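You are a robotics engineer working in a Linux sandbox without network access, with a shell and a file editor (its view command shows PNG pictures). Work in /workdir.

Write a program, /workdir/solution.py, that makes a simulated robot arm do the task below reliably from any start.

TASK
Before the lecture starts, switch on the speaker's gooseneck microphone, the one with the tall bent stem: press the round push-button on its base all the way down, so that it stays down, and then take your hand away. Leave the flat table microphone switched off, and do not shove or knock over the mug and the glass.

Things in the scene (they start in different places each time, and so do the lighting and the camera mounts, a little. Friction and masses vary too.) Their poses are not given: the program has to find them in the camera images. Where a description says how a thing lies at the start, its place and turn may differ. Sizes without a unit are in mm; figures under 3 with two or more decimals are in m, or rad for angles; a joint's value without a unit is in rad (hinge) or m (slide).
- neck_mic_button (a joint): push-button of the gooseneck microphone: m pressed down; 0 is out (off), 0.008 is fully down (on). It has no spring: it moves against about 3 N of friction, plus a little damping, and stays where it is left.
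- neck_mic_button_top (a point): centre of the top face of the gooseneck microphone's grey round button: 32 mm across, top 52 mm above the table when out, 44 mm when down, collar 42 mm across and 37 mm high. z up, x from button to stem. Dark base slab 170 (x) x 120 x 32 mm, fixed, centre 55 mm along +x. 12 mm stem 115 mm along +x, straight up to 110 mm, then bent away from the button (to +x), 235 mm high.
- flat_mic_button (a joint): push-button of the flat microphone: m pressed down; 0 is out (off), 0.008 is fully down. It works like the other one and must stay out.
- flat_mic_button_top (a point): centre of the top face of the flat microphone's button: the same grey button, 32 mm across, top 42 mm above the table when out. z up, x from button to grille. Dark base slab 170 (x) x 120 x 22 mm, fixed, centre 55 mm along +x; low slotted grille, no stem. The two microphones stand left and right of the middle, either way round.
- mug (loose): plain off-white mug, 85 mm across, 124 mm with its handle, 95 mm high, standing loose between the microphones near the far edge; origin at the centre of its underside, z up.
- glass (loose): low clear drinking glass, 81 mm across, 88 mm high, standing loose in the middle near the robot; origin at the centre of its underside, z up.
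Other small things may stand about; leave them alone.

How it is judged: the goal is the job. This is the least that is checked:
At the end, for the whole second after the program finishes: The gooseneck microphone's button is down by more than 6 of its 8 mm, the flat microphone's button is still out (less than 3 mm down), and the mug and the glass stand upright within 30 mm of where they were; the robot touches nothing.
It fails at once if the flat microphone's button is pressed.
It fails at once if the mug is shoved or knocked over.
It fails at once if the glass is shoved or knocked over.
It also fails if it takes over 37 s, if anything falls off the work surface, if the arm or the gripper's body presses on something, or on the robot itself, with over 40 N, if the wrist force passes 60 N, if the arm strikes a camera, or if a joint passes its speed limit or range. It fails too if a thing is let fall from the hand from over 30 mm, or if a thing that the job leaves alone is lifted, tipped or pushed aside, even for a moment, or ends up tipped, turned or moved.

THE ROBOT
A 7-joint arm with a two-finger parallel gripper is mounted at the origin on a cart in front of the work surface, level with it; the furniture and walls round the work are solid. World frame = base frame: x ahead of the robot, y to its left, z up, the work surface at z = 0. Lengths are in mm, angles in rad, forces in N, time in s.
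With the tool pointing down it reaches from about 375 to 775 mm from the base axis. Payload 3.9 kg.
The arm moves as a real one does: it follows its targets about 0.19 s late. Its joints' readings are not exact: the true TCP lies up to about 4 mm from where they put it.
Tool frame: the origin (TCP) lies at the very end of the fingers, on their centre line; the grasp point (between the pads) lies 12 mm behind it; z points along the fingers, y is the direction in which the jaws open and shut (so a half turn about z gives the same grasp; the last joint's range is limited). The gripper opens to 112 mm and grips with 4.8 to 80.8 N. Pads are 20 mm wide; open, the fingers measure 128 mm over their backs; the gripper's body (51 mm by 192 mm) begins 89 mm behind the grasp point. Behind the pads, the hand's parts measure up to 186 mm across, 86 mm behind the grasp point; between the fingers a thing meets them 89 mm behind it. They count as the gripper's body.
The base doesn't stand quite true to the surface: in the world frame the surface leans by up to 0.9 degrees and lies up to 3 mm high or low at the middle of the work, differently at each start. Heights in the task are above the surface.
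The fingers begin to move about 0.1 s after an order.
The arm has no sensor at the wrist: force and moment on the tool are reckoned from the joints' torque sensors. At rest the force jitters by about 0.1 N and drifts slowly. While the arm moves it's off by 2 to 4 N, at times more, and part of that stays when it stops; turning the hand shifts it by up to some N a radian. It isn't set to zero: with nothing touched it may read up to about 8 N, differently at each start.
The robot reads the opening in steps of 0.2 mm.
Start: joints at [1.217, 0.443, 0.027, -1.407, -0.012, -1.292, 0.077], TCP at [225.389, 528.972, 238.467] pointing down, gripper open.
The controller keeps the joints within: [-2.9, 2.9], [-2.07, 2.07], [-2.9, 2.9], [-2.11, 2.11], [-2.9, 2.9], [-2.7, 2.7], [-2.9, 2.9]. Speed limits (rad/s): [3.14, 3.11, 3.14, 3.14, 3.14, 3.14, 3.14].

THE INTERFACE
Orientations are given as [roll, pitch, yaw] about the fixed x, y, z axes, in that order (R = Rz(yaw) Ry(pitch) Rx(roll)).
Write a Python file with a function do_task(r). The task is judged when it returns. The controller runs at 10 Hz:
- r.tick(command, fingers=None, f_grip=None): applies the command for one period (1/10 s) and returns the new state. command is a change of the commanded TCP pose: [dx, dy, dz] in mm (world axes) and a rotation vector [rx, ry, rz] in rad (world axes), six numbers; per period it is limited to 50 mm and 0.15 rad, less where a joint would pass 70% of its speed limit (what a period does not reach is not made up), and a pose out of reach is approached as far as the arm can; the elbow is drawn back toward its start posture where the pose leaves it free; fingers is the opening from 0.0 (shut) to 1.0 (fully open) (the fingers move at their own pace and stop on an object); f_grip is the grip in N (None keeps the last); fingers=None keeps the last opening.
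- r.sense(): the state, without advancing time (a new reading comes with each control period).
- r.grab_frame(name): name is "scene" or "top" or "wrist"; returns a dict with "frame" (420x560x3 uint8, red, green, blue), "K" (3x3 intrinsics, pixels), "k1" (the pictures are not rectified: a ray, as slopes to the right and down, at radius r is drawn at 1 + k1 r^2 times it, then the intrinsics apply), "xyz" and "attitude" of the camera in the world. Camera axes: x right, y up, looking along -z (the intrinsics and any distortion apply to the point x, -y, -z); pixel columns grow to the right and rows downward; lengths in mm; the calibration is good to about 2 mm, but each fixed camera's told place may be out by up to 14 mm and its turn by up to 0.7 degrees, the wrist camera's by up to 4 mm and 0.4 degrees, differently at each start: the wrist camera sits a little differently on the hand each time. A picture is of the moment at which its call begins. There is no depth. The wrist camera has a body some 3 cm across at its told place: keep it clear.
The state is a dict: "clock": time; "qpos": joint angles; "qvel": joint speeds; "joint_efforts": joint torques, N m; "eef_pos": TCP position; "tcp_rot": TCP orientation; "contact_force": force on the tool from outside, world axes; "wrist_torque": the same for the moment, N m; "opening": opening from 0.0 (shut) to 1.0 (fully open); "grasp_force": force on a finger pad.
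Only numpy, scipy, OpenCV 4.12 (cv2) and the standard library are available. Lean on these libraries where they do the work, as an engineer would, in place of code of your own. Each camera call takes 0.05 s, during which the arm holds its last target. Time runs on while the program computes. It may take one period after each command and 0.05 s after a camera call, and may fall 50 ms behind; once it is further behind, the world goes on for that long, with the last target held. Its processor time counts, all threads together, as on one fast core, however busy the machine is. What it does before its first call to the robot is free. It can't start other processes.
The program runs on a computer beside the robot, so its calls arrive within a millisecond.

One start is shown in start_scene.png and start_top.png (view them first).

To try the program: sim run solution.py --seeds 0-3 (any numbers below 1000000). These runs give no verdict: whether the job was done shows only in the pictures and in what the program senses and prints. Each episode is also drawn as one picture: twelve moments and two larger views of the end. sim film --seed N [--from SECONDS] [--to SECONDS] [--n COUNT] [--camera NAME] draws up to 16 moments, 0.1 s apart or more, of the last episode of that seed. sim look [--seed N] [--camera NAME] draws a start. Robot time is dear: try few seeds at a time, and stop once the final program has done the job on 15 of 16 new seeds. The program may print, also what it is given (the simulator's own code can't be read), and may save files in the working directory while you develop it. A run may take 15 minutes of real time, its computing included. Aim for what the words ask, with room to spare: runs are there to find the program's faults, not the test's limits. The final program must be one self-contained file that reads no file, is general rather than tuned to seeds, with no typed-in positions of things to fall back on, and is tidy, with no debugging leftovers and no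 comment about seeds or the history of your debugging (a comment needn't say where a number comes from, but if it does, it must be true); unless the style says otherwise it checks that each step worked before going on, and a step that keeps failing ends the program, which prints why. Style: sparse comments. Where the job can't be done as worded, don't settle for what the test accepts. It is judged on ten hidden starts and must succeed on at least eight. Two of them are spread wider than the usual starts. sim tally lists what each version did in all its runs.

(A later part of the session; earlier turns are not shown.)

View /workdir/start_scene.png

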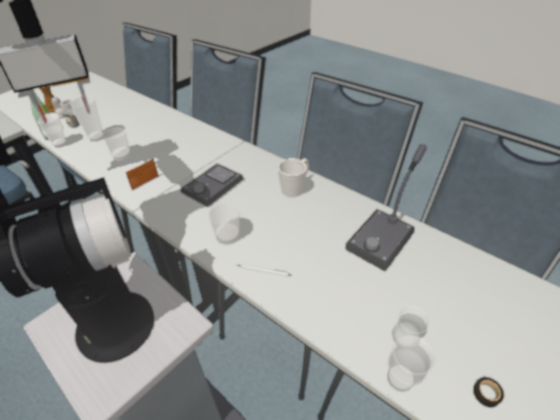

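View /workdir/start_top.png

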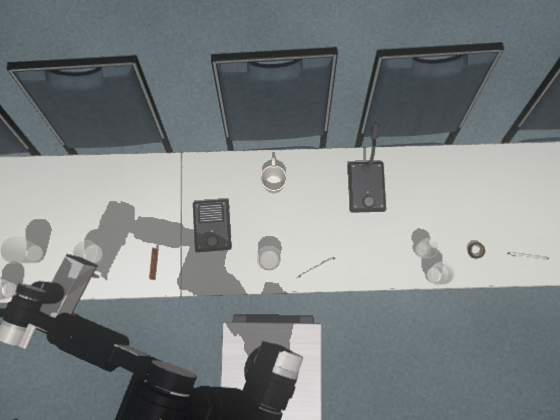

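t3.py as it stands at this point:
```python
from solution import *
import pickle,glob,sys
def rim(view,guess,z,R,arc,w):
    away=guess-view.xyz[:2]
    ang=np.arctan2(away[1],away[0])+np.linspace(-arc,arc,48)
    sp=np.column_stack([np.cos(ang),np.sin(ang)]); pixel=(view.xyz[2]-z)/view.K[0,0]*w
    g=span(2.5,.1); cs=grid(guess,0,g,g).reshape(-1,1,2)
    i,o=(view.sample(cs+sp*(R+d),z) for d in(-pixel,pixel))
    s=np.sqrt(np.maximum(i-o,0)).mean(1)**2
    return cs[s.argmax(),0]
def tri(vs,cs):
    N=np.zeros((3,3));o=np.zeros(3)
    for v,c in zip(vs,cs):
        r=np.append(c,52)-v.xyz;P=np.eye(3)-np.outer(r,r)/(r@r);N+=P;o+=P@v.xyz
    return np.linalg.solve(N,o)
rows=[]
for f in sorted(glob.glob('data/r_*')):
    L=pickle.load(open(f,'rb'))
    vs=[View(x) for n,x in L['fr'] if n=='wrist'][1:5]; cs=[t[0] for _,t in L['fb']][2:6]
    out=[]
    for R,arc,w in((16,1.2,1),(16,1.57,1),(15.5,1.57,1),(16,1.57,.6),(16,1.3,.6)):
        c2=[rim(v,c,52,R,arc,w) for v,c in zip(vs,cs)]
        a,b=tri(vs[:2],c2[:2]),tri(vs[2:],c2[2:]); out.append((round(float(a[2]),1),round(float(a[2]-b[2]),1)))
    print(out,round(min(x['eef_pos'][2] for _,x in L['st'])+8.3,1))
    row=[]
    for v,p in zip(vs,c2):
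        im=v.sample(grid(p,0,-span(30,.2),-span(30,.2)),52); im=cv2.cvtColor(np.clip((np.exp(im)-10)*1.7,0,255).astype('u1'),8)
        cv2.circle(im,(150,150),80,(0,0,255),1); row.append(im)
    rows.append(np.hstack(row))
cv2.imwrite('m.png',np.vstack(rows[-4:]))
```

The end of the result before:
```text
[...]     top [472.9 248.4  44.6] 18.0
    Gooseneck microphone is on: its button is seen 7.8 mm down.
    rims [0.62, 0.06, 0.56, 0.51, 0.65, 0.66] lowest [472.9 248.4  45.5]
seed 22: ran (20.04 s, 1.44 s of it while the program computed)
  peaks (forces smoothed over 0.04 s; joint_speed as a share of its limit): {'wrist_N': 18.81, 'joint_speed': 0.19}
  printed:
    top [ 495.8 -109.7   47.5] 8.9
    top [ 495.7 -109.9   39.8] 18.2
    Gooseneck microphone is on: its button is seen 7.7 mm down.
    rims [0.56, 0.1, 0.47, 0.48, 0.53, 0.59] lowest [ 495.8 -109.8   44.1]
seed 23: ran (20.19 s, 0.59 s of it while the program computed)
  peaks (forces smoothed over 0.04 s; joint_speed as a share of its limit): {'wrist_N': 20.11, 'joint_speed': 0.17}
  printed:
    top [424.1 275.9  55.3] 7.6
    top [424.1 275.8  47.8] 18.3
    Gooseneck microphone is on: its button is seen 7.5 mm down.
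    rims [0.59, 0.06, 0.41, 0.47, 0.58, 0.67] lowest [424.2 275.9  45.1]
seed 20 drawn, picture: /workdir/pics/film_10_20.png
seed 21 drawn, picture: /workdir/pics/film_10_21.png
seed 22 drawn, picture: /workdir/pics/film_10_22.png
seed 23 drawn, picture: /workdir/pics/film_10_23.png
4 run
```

```bash
cd /workdir; cat solution.py; sim run solution.py --seeds 1000-1007
```

```text
"""Switch on the gooseneck microphone: find it from above, aim with the wrist camera, press by feel."""
import cv2
import numpy as np
from scipy.spatial.transform import Rotation

# Lengths in mm, angles in rad, forces in N.
SLAB_LENGTH, SLAB_WIDTH = 170.0, 120.0
NECK_SLAB_TOP, FLAT_SLAB_TOP = 32.0, 22.0
BUTTON_OFFSET, BUTTON_TOP, BUTTON_TRAVEL = 55.0, 52.0, 8.0
FACE_RADIUS = 15.0      # the button's bright face looks a little smaller than the button
TRANSIT_Z = 300.0       # fingertips clear the top of the stem
INSPECT_Z = 170.0
VIEW_REACH = (395.0, 740.0)
MIN_OUTLINE, MIN_RIM, MAX_PLAIN_TEXTURE = 0.45, 0.12, 0.05
STOP_FORCE = 12.0       # well above the button's friction plus the force reading's error
MIN_SINK = 6.5
LAST_RETRY_TIME = 23.0  # s


class StepFailed(Exception):
    pass


def axes(heading):
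    c, s = np.cos(heading), np.sin(heading)
    return np.array([c, s]), np.array([-s, c])


def span(reach, step):
    n = int(round(reach / step))
    return np.arange(-n, n + 1) * step


def grid(centre, heading, along, across):
    ex, ey = axes(heading)
    return centre + along[:, None, None] * ex + across[None, :, None] * ey


class View:
    """One camera picture, as log brightness that can be looked up at world points."""

    def __init__(self, shot):
        self.K, self.k1 = np.asarray(shot["K"]), shot["k1"]
        self.xyz = np.asarray(shot["xyz"], float)
        self.R = Rotation.from_euler("xyz", shot["attitude"]).as_matrix()
        self.image = np.log(shot["frame"].astype(np.float32).mean(axis=2) + 10.0)

    def sample(self, xy, z):
        p = (np.dstack([xy, np.full(xy.shape[:2], z)]) - self.xyz) @ self.R
        a, b = -p[..., 0] / p[..., 2], p[..., 1] / p[..., 2]
        gain = 1 + self.k1 * (a * a + b * b)
        u = self.K[0, 0] * a * gain + self.K[0, 2]
        v = self.K[1, 1] * b * gain + self.K[1, 2]
        return cv2.remap(self.image, u.astype(np.float32), v.astype(np.float32),
                         cv2.INTER_LINEAR, borderMode=cv2.BORDER_REPLICATE)


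def outline_score(plan, step):
    """Geometric mean of the dark-to-bright contrast over the four sides of a slab at each cell."""
    g = span(SLAB_LENGTH / 2 + 15, step)
    product = np.ones_like(plan)
    for long_axis, reach, extent in ((True, SLAB_LENGTH / 2, SLAB_WIDTH / 2),
                                     (False, SLAB_WIDTH / 2, SLAB_LENGTH / 2)):
        d = g - reach
        edge = d * np.exp(-d * d / 50)
        edge = np.where(edge > 0, edge / edge[edge > 0].sum(), edge / -edge[edge < 0].sum())
        box = (abs(g) < extent - 8) / np.sum(abs(g) < extent - 8)
        for side in (edge, edge[::-1].copy()):
            kx, ky = (box, side) if long_axis else (side, box)
            product *= np.maximum(cv2.sepFilter2D(plan, -1, kx, ky), 0)
    return product ** 0.25


def find_slabs(view, centre, reach, step, headings, z, count):
    """The best slab outlines within reach of centre, each as (centre, heading, score)."""
    g = span(reach + SLAB_LENGTH / 2 + 15, step)
    inside = np.hypot(g[:, None], g[None, :]) <= reach
    places, scores = [], []
    for heading in headings:
        xy = grid(centre, heading, g, g)
        places.append(xy[inside])
        scores.append(outline_score(view.sample(xy, z), step)[inside])
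    places, scores = np.array(places), np.array(scores)
    slabs = []
    for _ in range(count):
        k, i = np.unravel_index(scores.argmax(), scores.shape)
        slabs.append((places[k, i], headings[k], scores[k, i]))
        scores[np.linalg.norm(places - places[k, i], axis=2) < SLAB_WIDTH - 10] = 0
    return slabs


def grille_texture(view, centre, heading):
    """Strength of slots across the slab, at whichever end shows more of them."""
    ends = [view.sample(grid(centre, h, np.arange(12.0, 62, 2), span(32, 2)), FLAT_SLAB_TOP)
            for h in (heading, heading + np.pi)]
    return max(np.median(abs(np.diff(end, axis=0))) for end in ends)


def fit_rim(view, guess, reach, step, arc):
    """Best circle of the button's size near guess, using the arc that faces away from the camera."""
    away = guess - view.xyz[:2]
    angles = np.arctan2(away[1], away[0]) + np.linspace(-arc, arc, 48)
    spokes = np.column_stack([np.cos(angles), np.sin(angles)])
    gap = 0.7 * (view.xyz[2] - BUTTON_TOP) / view.K[0, 0]
    centres = grid(guess, 0.0, span(reach, step), span(reach, step)).reshape(-1, 1, 2)
    inner, outer = (view.sample(centres + spokes * (FACE_RADIUS + d), BUTTON_TOP) for d in (-gap, gap))
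    scores = np.sqrt(np.maximum(inner - outer, 0)).mean(axis=1) ** 2
    return centres[scores.argmax(), 0], scores.max()


def find_button(view, guess):
    """Where the button's face appears on the plane at its nominal height, and its rim contrast."""
    rough, contrast = fit_rim(view, guess, 12, 0.5, np.pi)
    # The near half of the rim blends into the button's side wall, so the fine fit leaves it out.
    return fit_rim(view, rough, 2.5, 0.1, np.pi / 2)[0], contrast


def viewpoint(xy, z):
    radius = np.linalg.norm(xy)
    return np.append(xy * np.clip(radius, *VIEW_REACH) / radius, z)


def pointing_down(yaw):
    return Rotation.from_euler("xyz", [np.pi, 0.0, yaw])


class Arm:
    """Moves the downward-pointing hand and keeps track of the commanded pose."""

    def __init__(self, r):
        self.r = r
        self.opening = 0.0
        self.state = r.sense()
        self.target = self.position
        self.rotation = Rotation.from_euler("xyz", self.state["tcp_rot"])

    @property
    def position(self):
        return np.array(self.state["eef_pos"], float)

    @property
    def upward_force(self):
        return self.state["contact_force"][2]

    def look(self, camera):
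        return View(self.r.grab_frame(camera))

    def step(self, shift=(0.0, 0.0, 0.0), turn=(0.0, 0.0, 0.0)):
        self.state = self.r.tick([*shift, *turn], fingers=self.opening, f_grip=20.0)
        self.target = self.target + shift
        self.rotation = Rotation.from_rotvec(turn) * self.rotation

    def wait(self, ticks):
        for _ in range(ticks):
            self.step()

    def glide(self, goal, yaw, speed):
        """Smooth move that swings round the base rather than cutting across it."""
        start, end = (np.array([np.hypot(p[0], p[1]), np.arctan2(p[1], p[0]), p[2]])
                      for p in (self.target, goal))
        turn = (pointing_down(yaw) * self.rotation.inv()).as_rotvec()
        length = np.linalg.norm((end - start) * [1, max(start[0], end[0]), 1])
        ticks = int(max(15 * length / speed, 15 * np.linalg.norm(turn) / 0.8, 3)) + 1
        t = np.linspace(0, 1, ticks + 1)
        eased = t * t * (3 - 2 * t)
        for before, s in zip(eased, eased[1:]):
            radius, bearing, z = start + s * (end - start)
            point = np.append(radius * axes(bearing)[0], z)
            self.step(point - self.target, turn * (s - before))

    def move(self, goal, yaw, speed=300.0, tolerance=5.0):
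        for _ in range(3):
            self.glide(goal, yaw, speed)
            self.wait(5)
            rotation = Rotation.from_euler("xyz", self.state["tcp_rot"])
            if (np.linalg.norm(goal - self.position) < tolerance
                    and (pointing_down(yaw) * rotation.inv()).magnitude() < 0.02):
                return
            self.target, self.rotation = self.position, rotation
        raise StepFailed(f"the hand does not reach {np.round(goal)}")


def attempt(step, *args):
    for tries_left in (2, 1, 0):
        try:
            return step(*args)
        except StepFailed:
            if not tries_left:
                raise


def survey(arm):
    """Centre and heading of the slab without a grille, from the overhead camera."""
    arm.wait(1)
    view = arm.look("top")
    slabs = find_slabs(view, np.array([550.0, 0.0]), 520, 5.0, np.radians(np.arange(-90, 90, 6)),
                       (NECK_SLAB_TOP + FLAT_SLAB_TOP) / 2, 2)
    if min(score for _, _, score in slabs) < MIN_OUTLINE:
        raise StepFailed("the overhead camera does not show two microphones")
    textures = [grille_texture(view, centre, heading) for centre, heading, _ in slabs]
    if max(textures) < 2.5 * min(textures):
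        raise StepFailed("the two microphones cannot be told apart")
    return slabs[int(np.argmin(textures))][:2]


def identify(arm, centre, heading):
    """Confirm the gooseneck's slab from above it; returns the button's place and the hand's yaw."""
    arm.move(viewpoint(centre - 95 * axes(heading)[0], TRANSIT_Z), heading, speed=400.0)
    view = arm.look("wrist")
    (centre, heading, score), = find_slabs(view, centre, 60, 2.5, heading + span(0.12, 0.02),
                                           NECK_SLAB_TOP, 1)
    if score < MIN_OUTLINE or grille_texture(view, centre, heading) > MAX_PLAIN_TEXTURE:
        raise StepFailed("the wrist camera does not confirm the gooseneck microphone")
    ends = [centre + sign * BUTTON_OFFSET * axes(heading)[0] for sign in (-1, 1)]
    button, rim = max((find_button(view, end) for end in ends), key=lambda b: b[1])
    if rim < MIN_RIM:
        raise StepFailed("no button is seen on the gooseneck microphone")
    return button, heading


def measure_button(arm, guess, yaw):
    """Centre of the button's top face, triangulated from a view on either side of it."""
    ex, ey = axes(yaw)
    normal, offset = np.zeros((3, 3)), np.zeros(3)
    for side in (1, -1):
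        arm.move(viewpoint(guess - 30 * ex + side * 70 * ey, INSPECT_Z), yaw)
        view = arm.look("wrist")
        centre, rim = find_button(view, guess)
        if rim < MIN_RIM:
            raise StepFailed("the button is not seen from close by")
        ray = np.append(centre, BUTTON_TOP) - view.xyz
        off_ray = np.eye(3) - np.outer(ray, ray) / (ray @ ray)
        normal += off_ray
        offset += off_ray @ view.xyz
    top = np.linalg.solve(normal, offset)
    if not -BUTTON_TRAVEL - 15 < top[2] - BUTTON_TOP < 15:
        raise StepFailed("the two views of the button disagree")
    return top


def press(arm, top, yaw, force):
    """Push down with the shut fingers until the button bottoms out, then lift off."""
    arm.move(np.append(top[:2], INSPECT_Z - 50), yaw)
    arm.move(top + [0, 0, 14], yaw)
    readings = []
    for _ in range(5):
        arm.step([0, 0, -0.5])
        readings.append(arm.upward_force)
    unloaded = np.median(readings)
    floor = top[2] - BUTTON_TRAVEL - 14
    while arm.upward_force - unloaded < force and arm.target[2] > floor:
        arm.step([*(0.1 * (top - arm.position)[:2]), -0.5])
    bottomed = arm.upward_force - unloaded >= force
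    arm.wait(3)
    arm.glide(arm.target + [0, 0, 70], yaw, 150.0)
    return bottomed


def switch_on(arm):
    centre, heading = attempt(survey, arm)
    arm.move(np.append(arm.position[:2], TRANSIT_Z), arm.state["tcp_rot"][2])
    button, yaw = attempt(identify, arm, centre, heading)
    top = attempt(measure_button, arm, button, yaw)
    for force in (STOP_FORCE, 1.5 * STOP_FORCE):
        bottomed = press(arm, top, yaw, force)
        sink = top[2] - attempt(measure_button, arm, button, yaw)[2]
        if bottomed and sink > MIN_SINK:
            return sink
        if arm.state["clock"] > LAST_RETRY_TIME:
            break
    raise StepFailed(f"the button is seen {sink:.1f} mm down, end stop felt: {bottomed}")


def do_task(r):
    arm = Arm(r)
    try:
        sink = switch_on(arm)
        print(f"Gooseneck microphone is on: its button is seen {sink:.1f} mm down.")
    except StepFailed as failure:
        print(f"Stopped: {failure}.")
    arm.opening = 0.2
    arm.wait(5)
seed 1000: ran (21.12 s, 1.12 s of it while the program computed)
  peaks (forces smoothed over 0.04 s; joint_speed as a share of its limit): {'wrist_N': 23.04, 'joint_speed': 0.18}
  printed:
    Gooseneck microphone is on: its button is seen 7.2 mm down.
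seed 1001: ran (19.02 s, 1.12 s of it while the program computed)
  peaks (forces smoothed over 0.04 s; joint_speed as a share of its limit): {'wrist_N': 24.28, 'joint_speed': 0.2}
  printed:
    Gooseneck microphone is on: its button is seen 7.1 mm down.
seed 1002: ran (22.05 s, 1.55 s of it while the program computed)
  peaks (forces smoothed over 0.04 s; joint_speed as a share of its limit): {'wrist_N': 18.49, 'joint_speed': 0.18}
  printed:
    Gooseneck microphone is on: its button is seen 6.8 mm down.
seed 1003: ran (19.06 s, 1.16 s of it while the program computed)
  peaks (forces smoothed over 0.04 s; joint_speed as a share of its limit): {'wrist_N': 22.5, 'joint_speed': 0.17}
  printed:
    Gooseneck microphone is on: its button is seen 7.4 mm down.
seed 1004: ran (20.17 s, 0.37 s of it while the program computed)
  peaks (forces smoothed over 0.04 s; joint_speed as a share of its limit): {'wrist_N': 27.71, 'joint_speed': 0.16}
  printed:
    Gooseneck microphone is on: its button is seen 6.9 mm down.
seed 1005: ran (18.71 s, 0.91 s of it while the program computed)
  peaks (forces smoothed over 0.04 s; joint_speed as a share of its limit): {'wrist_N': 21.82, 'joint_speed': 0.17}
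  printed:
    Gooseneck microphone is on: its button is seen 8.0 mm down.
seed 1006: ran (20.24 s, 1.54 s of it while the program computed)
  peaks (forces smoothed over 0.04 s; joint_speed as a share of its limit): {'wrist_N': 24.63, 'joint_speed': 0.19}
  printed:
    Gooseneck microphone is on: its button is seen 7.0 mm down.
seed 1007: ran (20.48 s, 1.38 s of it while the program computed)
  peaks (forces smoothed over 0.04 s; joint_speed as a share of its limit): {'wrist_N': 18.77, 'joint_speed': 0.19}
  printed:
    Gooseneck microphone is on: its button is seen 7.9 mm down.
seed 1000 drawn, picture: /workdir/pics/film_18_1000.png
seed 1001 drawn, picture: /workdir/pics/film_18_1001.png
seed 1002 drawn, picture: /workdir/pics/film_18_1002.png
seed 1003 drawn, picture: /workdir/pics/film_18_1003.png
seed 1004 drawn, picture: /workdir/pics/film_18_1004.png
seed 1005 drawn, picture: /workdir/pics/film_18_1005.png
seed 1006 drawn, picture: /workdir/pics/film_18_1006.png
seed 1007 drawn, picture: /workdir/pics/film_18_1007.png
8 run
```

```bash
cd /workdir; sim run dev.py --seeds 1002; python3 t3.py; python3 - <<'E'
import pickle,glob,numpy as np
L=pickle.load(open(sorted(glob.glob('/workdir/data/r_*'))[-1],'rb'))
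print([(round(float(x['eef_pos'][2]),1),round(float(x['contact_force'][2]),1)) for c,x in L['st'] if x['eef_pos'][2]<66])
E
```

View /workdir/m.png

View /workdir/pics/film_18_1004.png

```text
seed 1002: ran (22.05 s, 1.55 s of it while the program computed)
  peaks (forces smoothed over 0.04 s; joint_speed as a share of its limit): {'wrist_N': 18.49, 'joint_speed': 0.18}
  printed:
    top [ 446.6 -294.3   57. ] 9.7
    top [ 446.4 -294.6   50.2] 20.2
    Gooseneck microphone is on: its button is seen 6.8 mm down.
    rims [0.55, 0.05, 0.43, 0.46, 0.58, 0.63] lowest [ 446.6 -294.4   47.7]
seed 1002 drawn, picture: /workdir/pics/film_19_1002.png
1 run
[(51.9, 7.3), (51.9, 7.6), (54.0, 7.4), (52.8, 8.0), (52.7, 8.0)] 57.5
[(47.0, 7.6), (46.8, 7.2), (49.4, 7.5), (47.3, 7.7), (47.5, 8.0)] 53.5
[(46.8, 7.2), (47.1, 7.2), (49.3, 6.8), (47.9, 7.9), (47.9, 8.1)] 53.8
[(52.0, 8.1), (51.7, 7.8), (54.0, 7.8), (51.9, 8.1), (51.8, 7.9)] 56.7
[(50.4, 7.4), (50.3, 7.3), (52.7, 7.4), (50.7, 7.3), (50.5, 7.5)] 53.4
[(42.3, 7.8), (42.3, 7.8), (44.4, 7.4), (42.9, 8.1), (43.1, 8.5)] 52.4
[(52.2, 7.0), (52.4, 7.0), (54.7, 6.8), (53.0, 7.5), (52.8, 7.4)] 56.0
[(65.5, 2.0), (65.1, 2.0), (64.6, 1.7), (64.1, 1.2), (63.6, 1.8), (63.1, 1.9), (62.6, 1.6), (62.1, 1.3), (61.5, 1.4), (61.1, 1.8), (60.6, 2.1), (60.1, 1.9), (59.5, 2.1), (59.1, 2.1), (58.6, 2.0), (58.1, 1.9), (57.5, 1.3), (57.0, 1.8), (56.5, 1.1), (56.1, 1.1), (55.6, 1.3), (55.1, 4.4), (54.8, 4.8), (54.3, 4.5), (53.7, 4.0), (53.1, 4.0), (52.6, 3.9), (52.1, 4.3), (51.6, 4.5), (51.1, 4.0), (50.6, 4.1), (50.1, 3.8), (49.6, 4.1), (49.1, 4.0), (48.6, 4.1), (48.1, 3.9), (47.9, 10.2), (47.8, 13.9), (47.7, 17.7), (47.7, 18.8), (47.7, 19.0), (47.7, 19.4), (47.7, 19.6), (48.1, 1.2), (52.9, -1.6), (65.6, 0.8)]
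```

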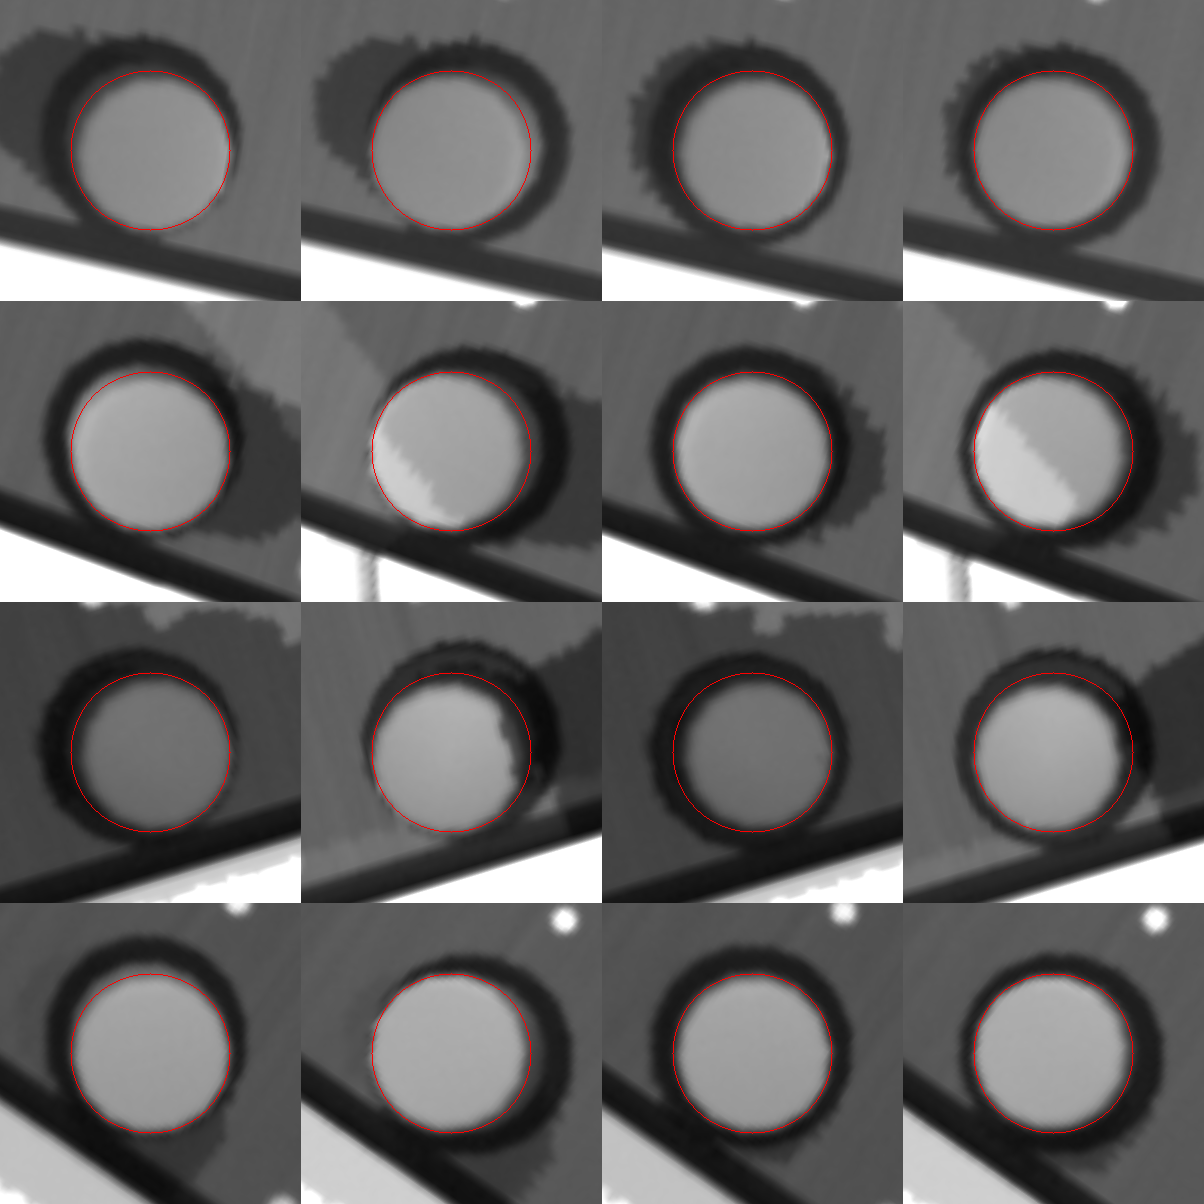

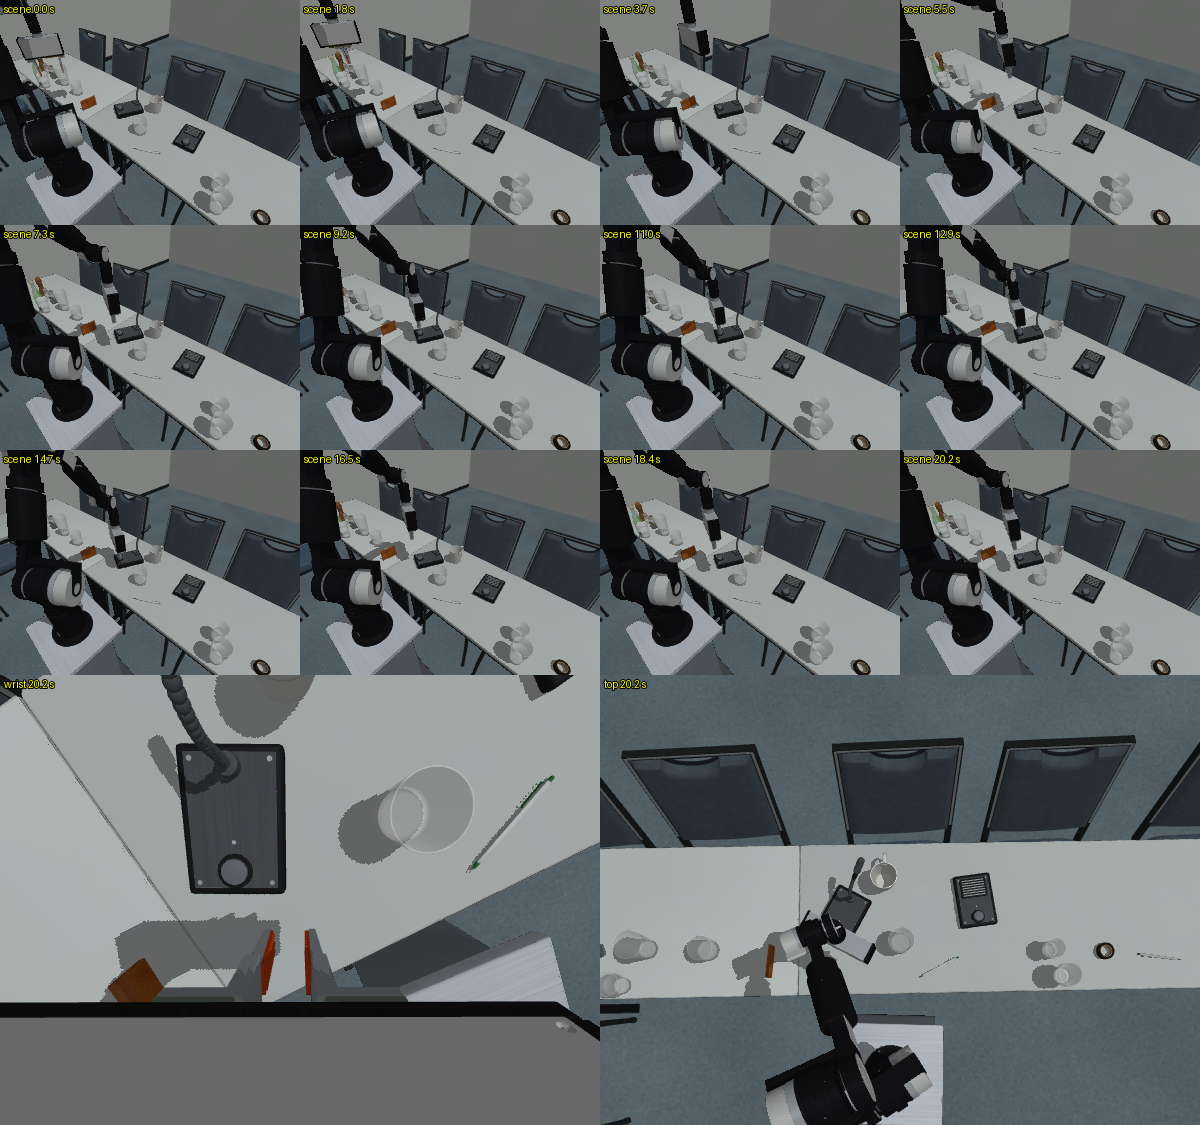

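```bash
cd /workdir; sim run solution.py --seeds 1008-1015 | grep -v drawn
```

```bash
cd /workdir; for s in $(seq 2000 2059); do sim look --seed $s --camera top | awk '{print $2}'; done > looks.txt; cat > t4.py <<'E'
from solution import *
import pickle,glob
d=pickle.load(open(sorted(glob.glob('data/p_*'))[0],'rb'))['top']
R=[]
for f in open('looks.txt').read().split():
    d['frame']=cv2.imread(f)[...,::-1]; v=View(d)
    s=find_slabs(v,np.array([550.,0]),520,5.,np.radians(np.arange(-90,90,6)),27,3)
    t=[grille_texture(v,c,h) for c,h,_ in s[:2]]; c,h,_=s[int(np.argmin(t))]; b=c-55*axes(h)[0]
    R.append([s[1][2],s[2][2],min(t),max(t),max(t)/min(t),np.hypot(*b),np.degrees(h),c[1]])
R=np.array(R); np.set_printoptions(precision=3,suppress=True); print(R.min(0),R.max(0),sep='\n'); print(R.argmin(0),R.argmax(0))
E
python3 t4.py
```

```text
seed 1008: ran (22.39 s, 2.29 s of it while the program computed)
  peaks (forces smoothed over 0.04 s; joint_speed as a share of its limit): {'wrist_N': 22.49, 'joint_speed': 0.19}
  printed:
    Gooseneck microphone is on: its button is seen 7.4 mm down.
seed 1009: ran (22.05 s, 2.75 s of it while the program computed)
  peaks (forces smoothed over 0.04 s; joint_speed as a share of its limit): {'wrist_N': 22.76, 'joint_speed': 0.2}
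  printed:
    Gooseneck microphone is on: its button is seen 7.2 mm down.
seed 1010: ran (21.59 s, 2.89 s of it while the program computed)
  peaks (forces smoothed over 0.04 s; joint_speed as a share of its limit): {'wrist_N': 24.16, 'joint_speed': 0.18}
  printed:
    Gooseneck microphone is on: its button is seen 7.6 mm down.
seed 1011: ran (22.12 s, 2.73 s of it while the program computed)
  peaks (forces smoothed over 0.04 s; joint_speed as a share of its limit): {'wrist_N': 25.92, 'joint_speed': 0.18}
  printed:
    Gooseneck microphone is on: its button is seen 8.4 mm down.
seed 1012: ran (22.65 s, 4.85 s of it while the program computed)
  peaks (forces smoothed over 0.04 s; joint_speed as a share of its limit): {'wrist_N': 19.72, 'joint_speed': 0.15}
  printed:
    Gooseneck microphone is on: its button is seen 7.1 mm down.
seed 1013: ran (21.06 s, 2.86 s of it while the program computed)
  peaks (forces smoothed over 0.04 s; joint_speed as a share of its limit): {'wrist_N': 22.66, 'joint_speed': 0.16}
  printed:
    Gooseneck microphone is on: its button is seen 7.7 mm down.
seed 1014: ran (24.51 s, 4.41 s of it while the program computed)
  peaks (forces smoothed over 0.04 s; joint_speed as a share of its limit): {'wrist_N': 23.89, 'joint_speed': 0.19}
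  printed:
    Gooseneck microphone is on: its button is seen 6.7 mm down.
seed 1015: ran (22.42 s, 2.62 s of it while the program computed)
  peaks (forces smoothed over 0.04 s; joint_speed as a share of its limit): {'wrist_N': 20.78, 'joint_speed': 0.2}
  printed:
    Gooseneck microphone is on: its button is seen 8.3 mm down.
8 run
```

```text
[   0.619    0.15     0.006    0.106    9.53   407.616  -48.    -372.462]
[  1.379   0.347   0.013   0.207  25.701 606.635  36.    411.95 ]
[22 25 55 22 18 16 37 21] [54 48 49 30 58 24 39 44]
```

```bash
cd /workdir; sim tally; python3 -c "
import cv2,glob,numpy as np
T=[]
for s in range(1000,1016):
    im=cv2.imread(sorted(glob.glob(f'pics/film_*_{s}.png'))[0])
    T.append(np.hstack([im[0:225,0:300],im[450:675,900:1200],cv2.resize(im[675:,:600],(300,225),interpolation=cv2.INTER_AREA)]))
cv2.imwrite('m.png',np.vstack([np.hstack(T[i:i+2]) for i in range(0,16,2)]))"
```

View /workdir/m.png

```text
version 1, probe.py: 2 runs, on seeds 0-1; peak wrist force 0 N, highest fall 0 mm, largest shift of a thing to be left alone 0 mm
version 2, probe.py: 2 runs, on seeds 20-21; peak wrist force 1 N, highest fall 0 mm, largest shift of a thing to be left alone 0 mm
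version 3, dev.py: 2 runs, on seeds 0-1; peak wrist force 30 N, highest fall 0 mm, largest shift of a thing to be left alone 0 mm
version 4, dev.py: 5 runs, on seeds 20-23,1002; peak wrist force 21 N, highest fall 0 mm, largest shift of a thing to be left alone 0 mm
version 5, solution.py as it stands: 16 runs, on seeds 1000-1015; peak wrist force 28 N, highest fall 0 mm, largest shift of a thing to be left alone 0 mm
```

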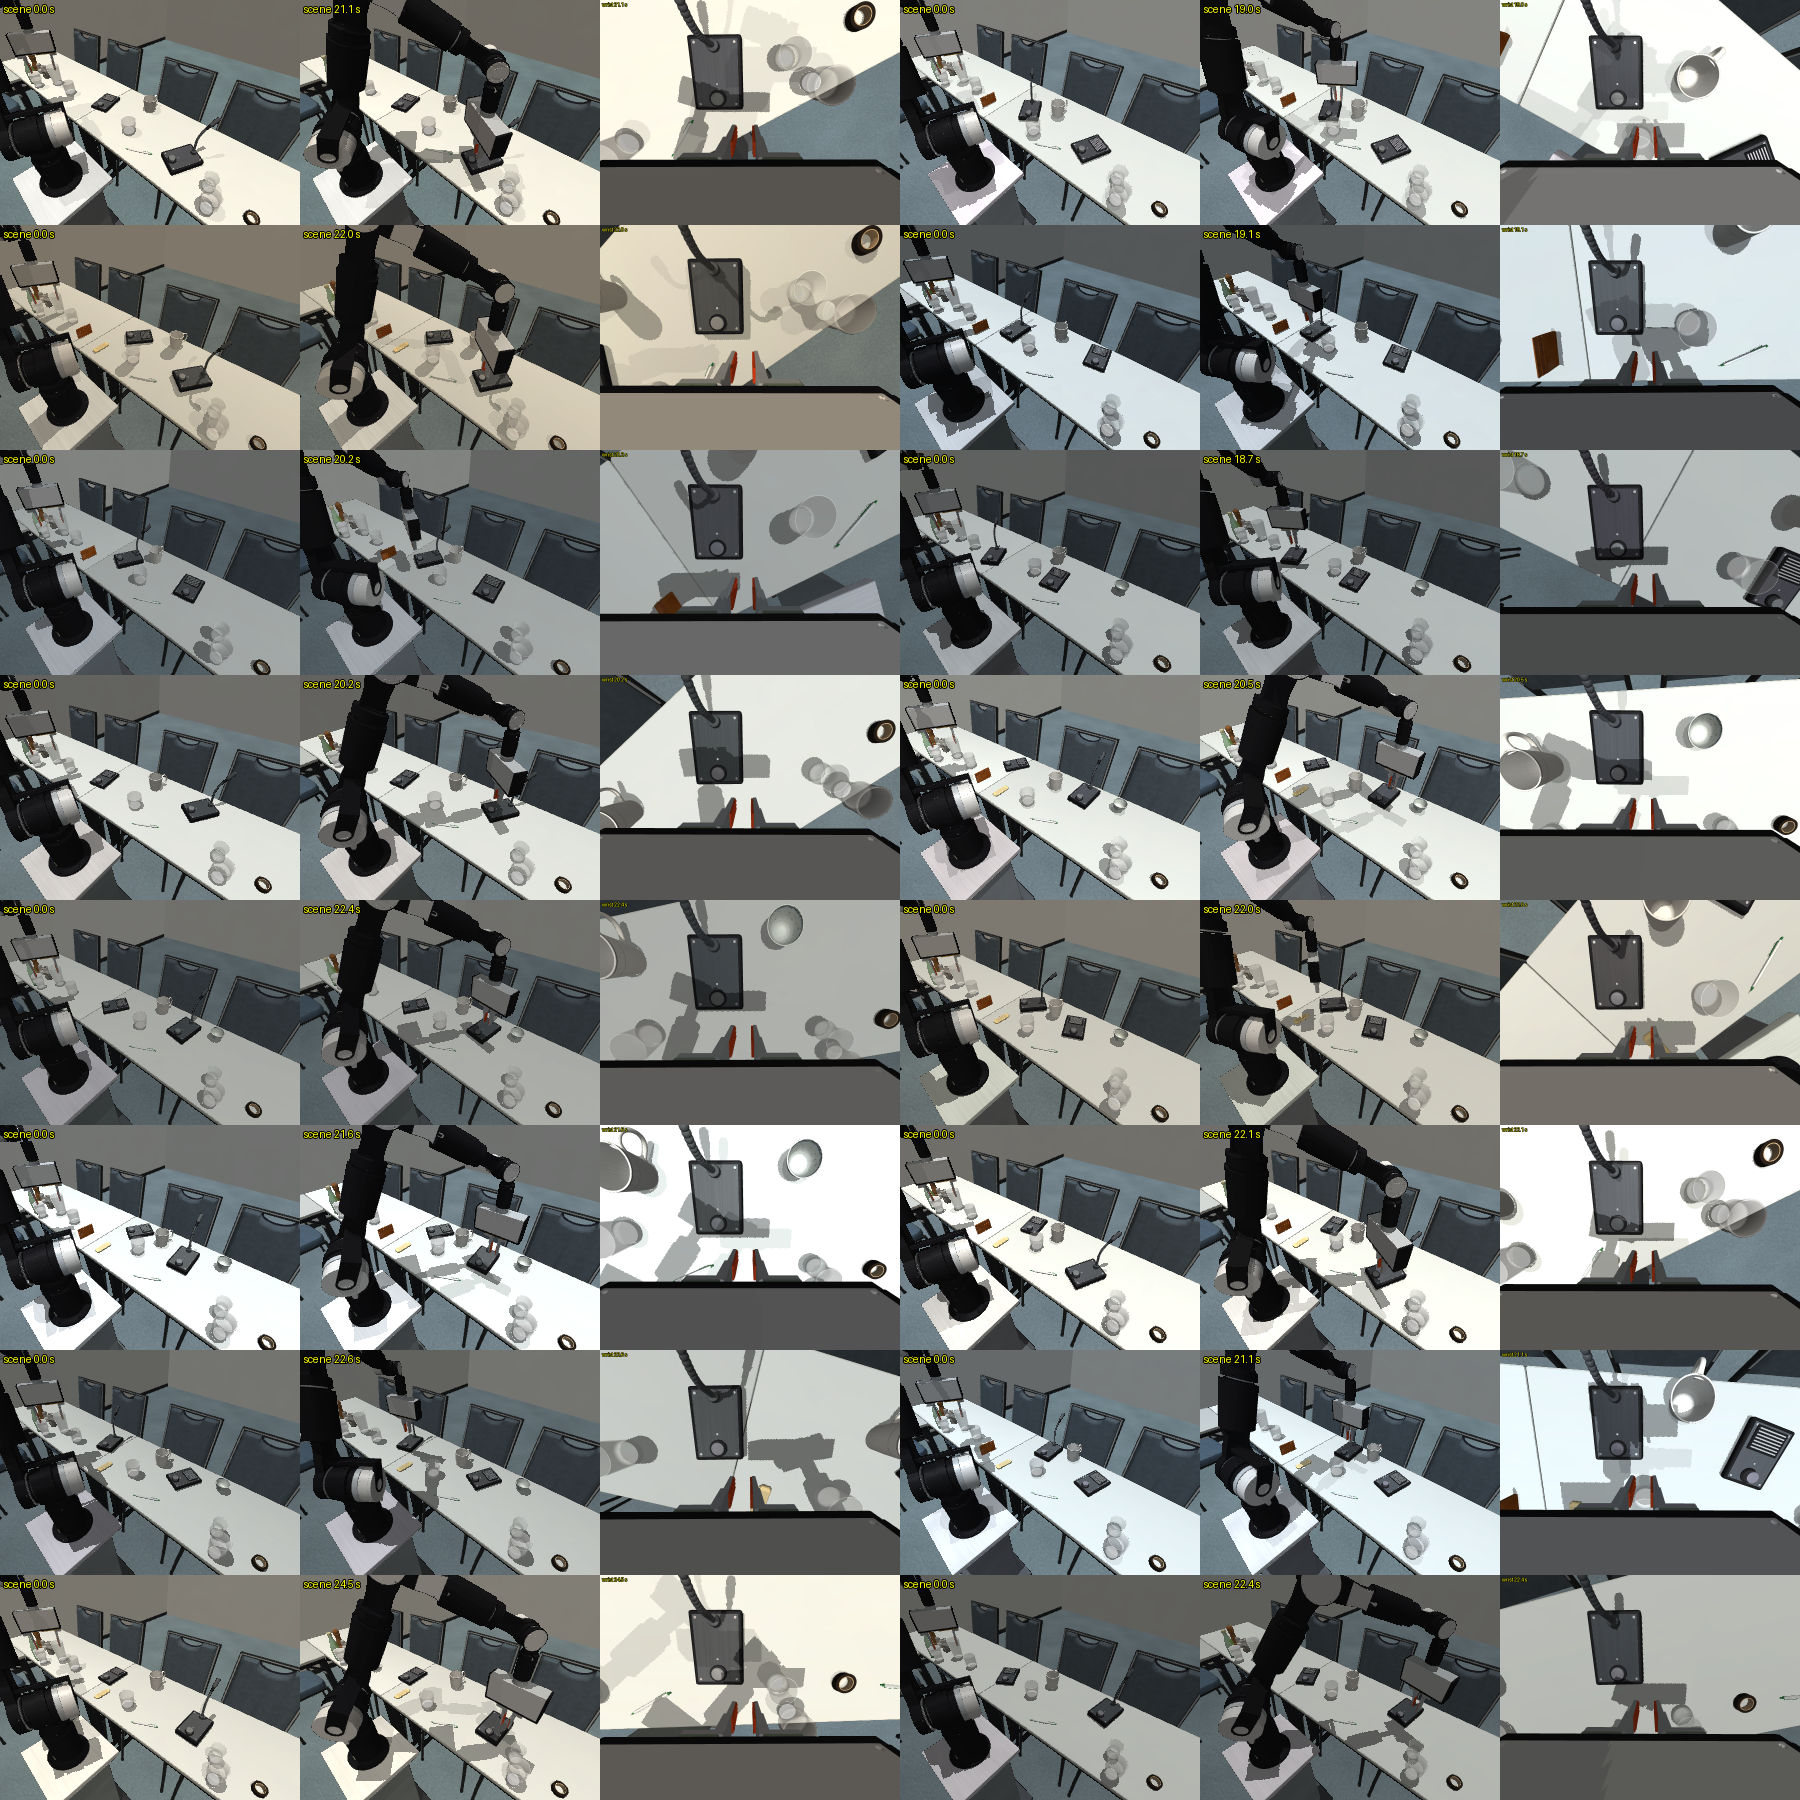

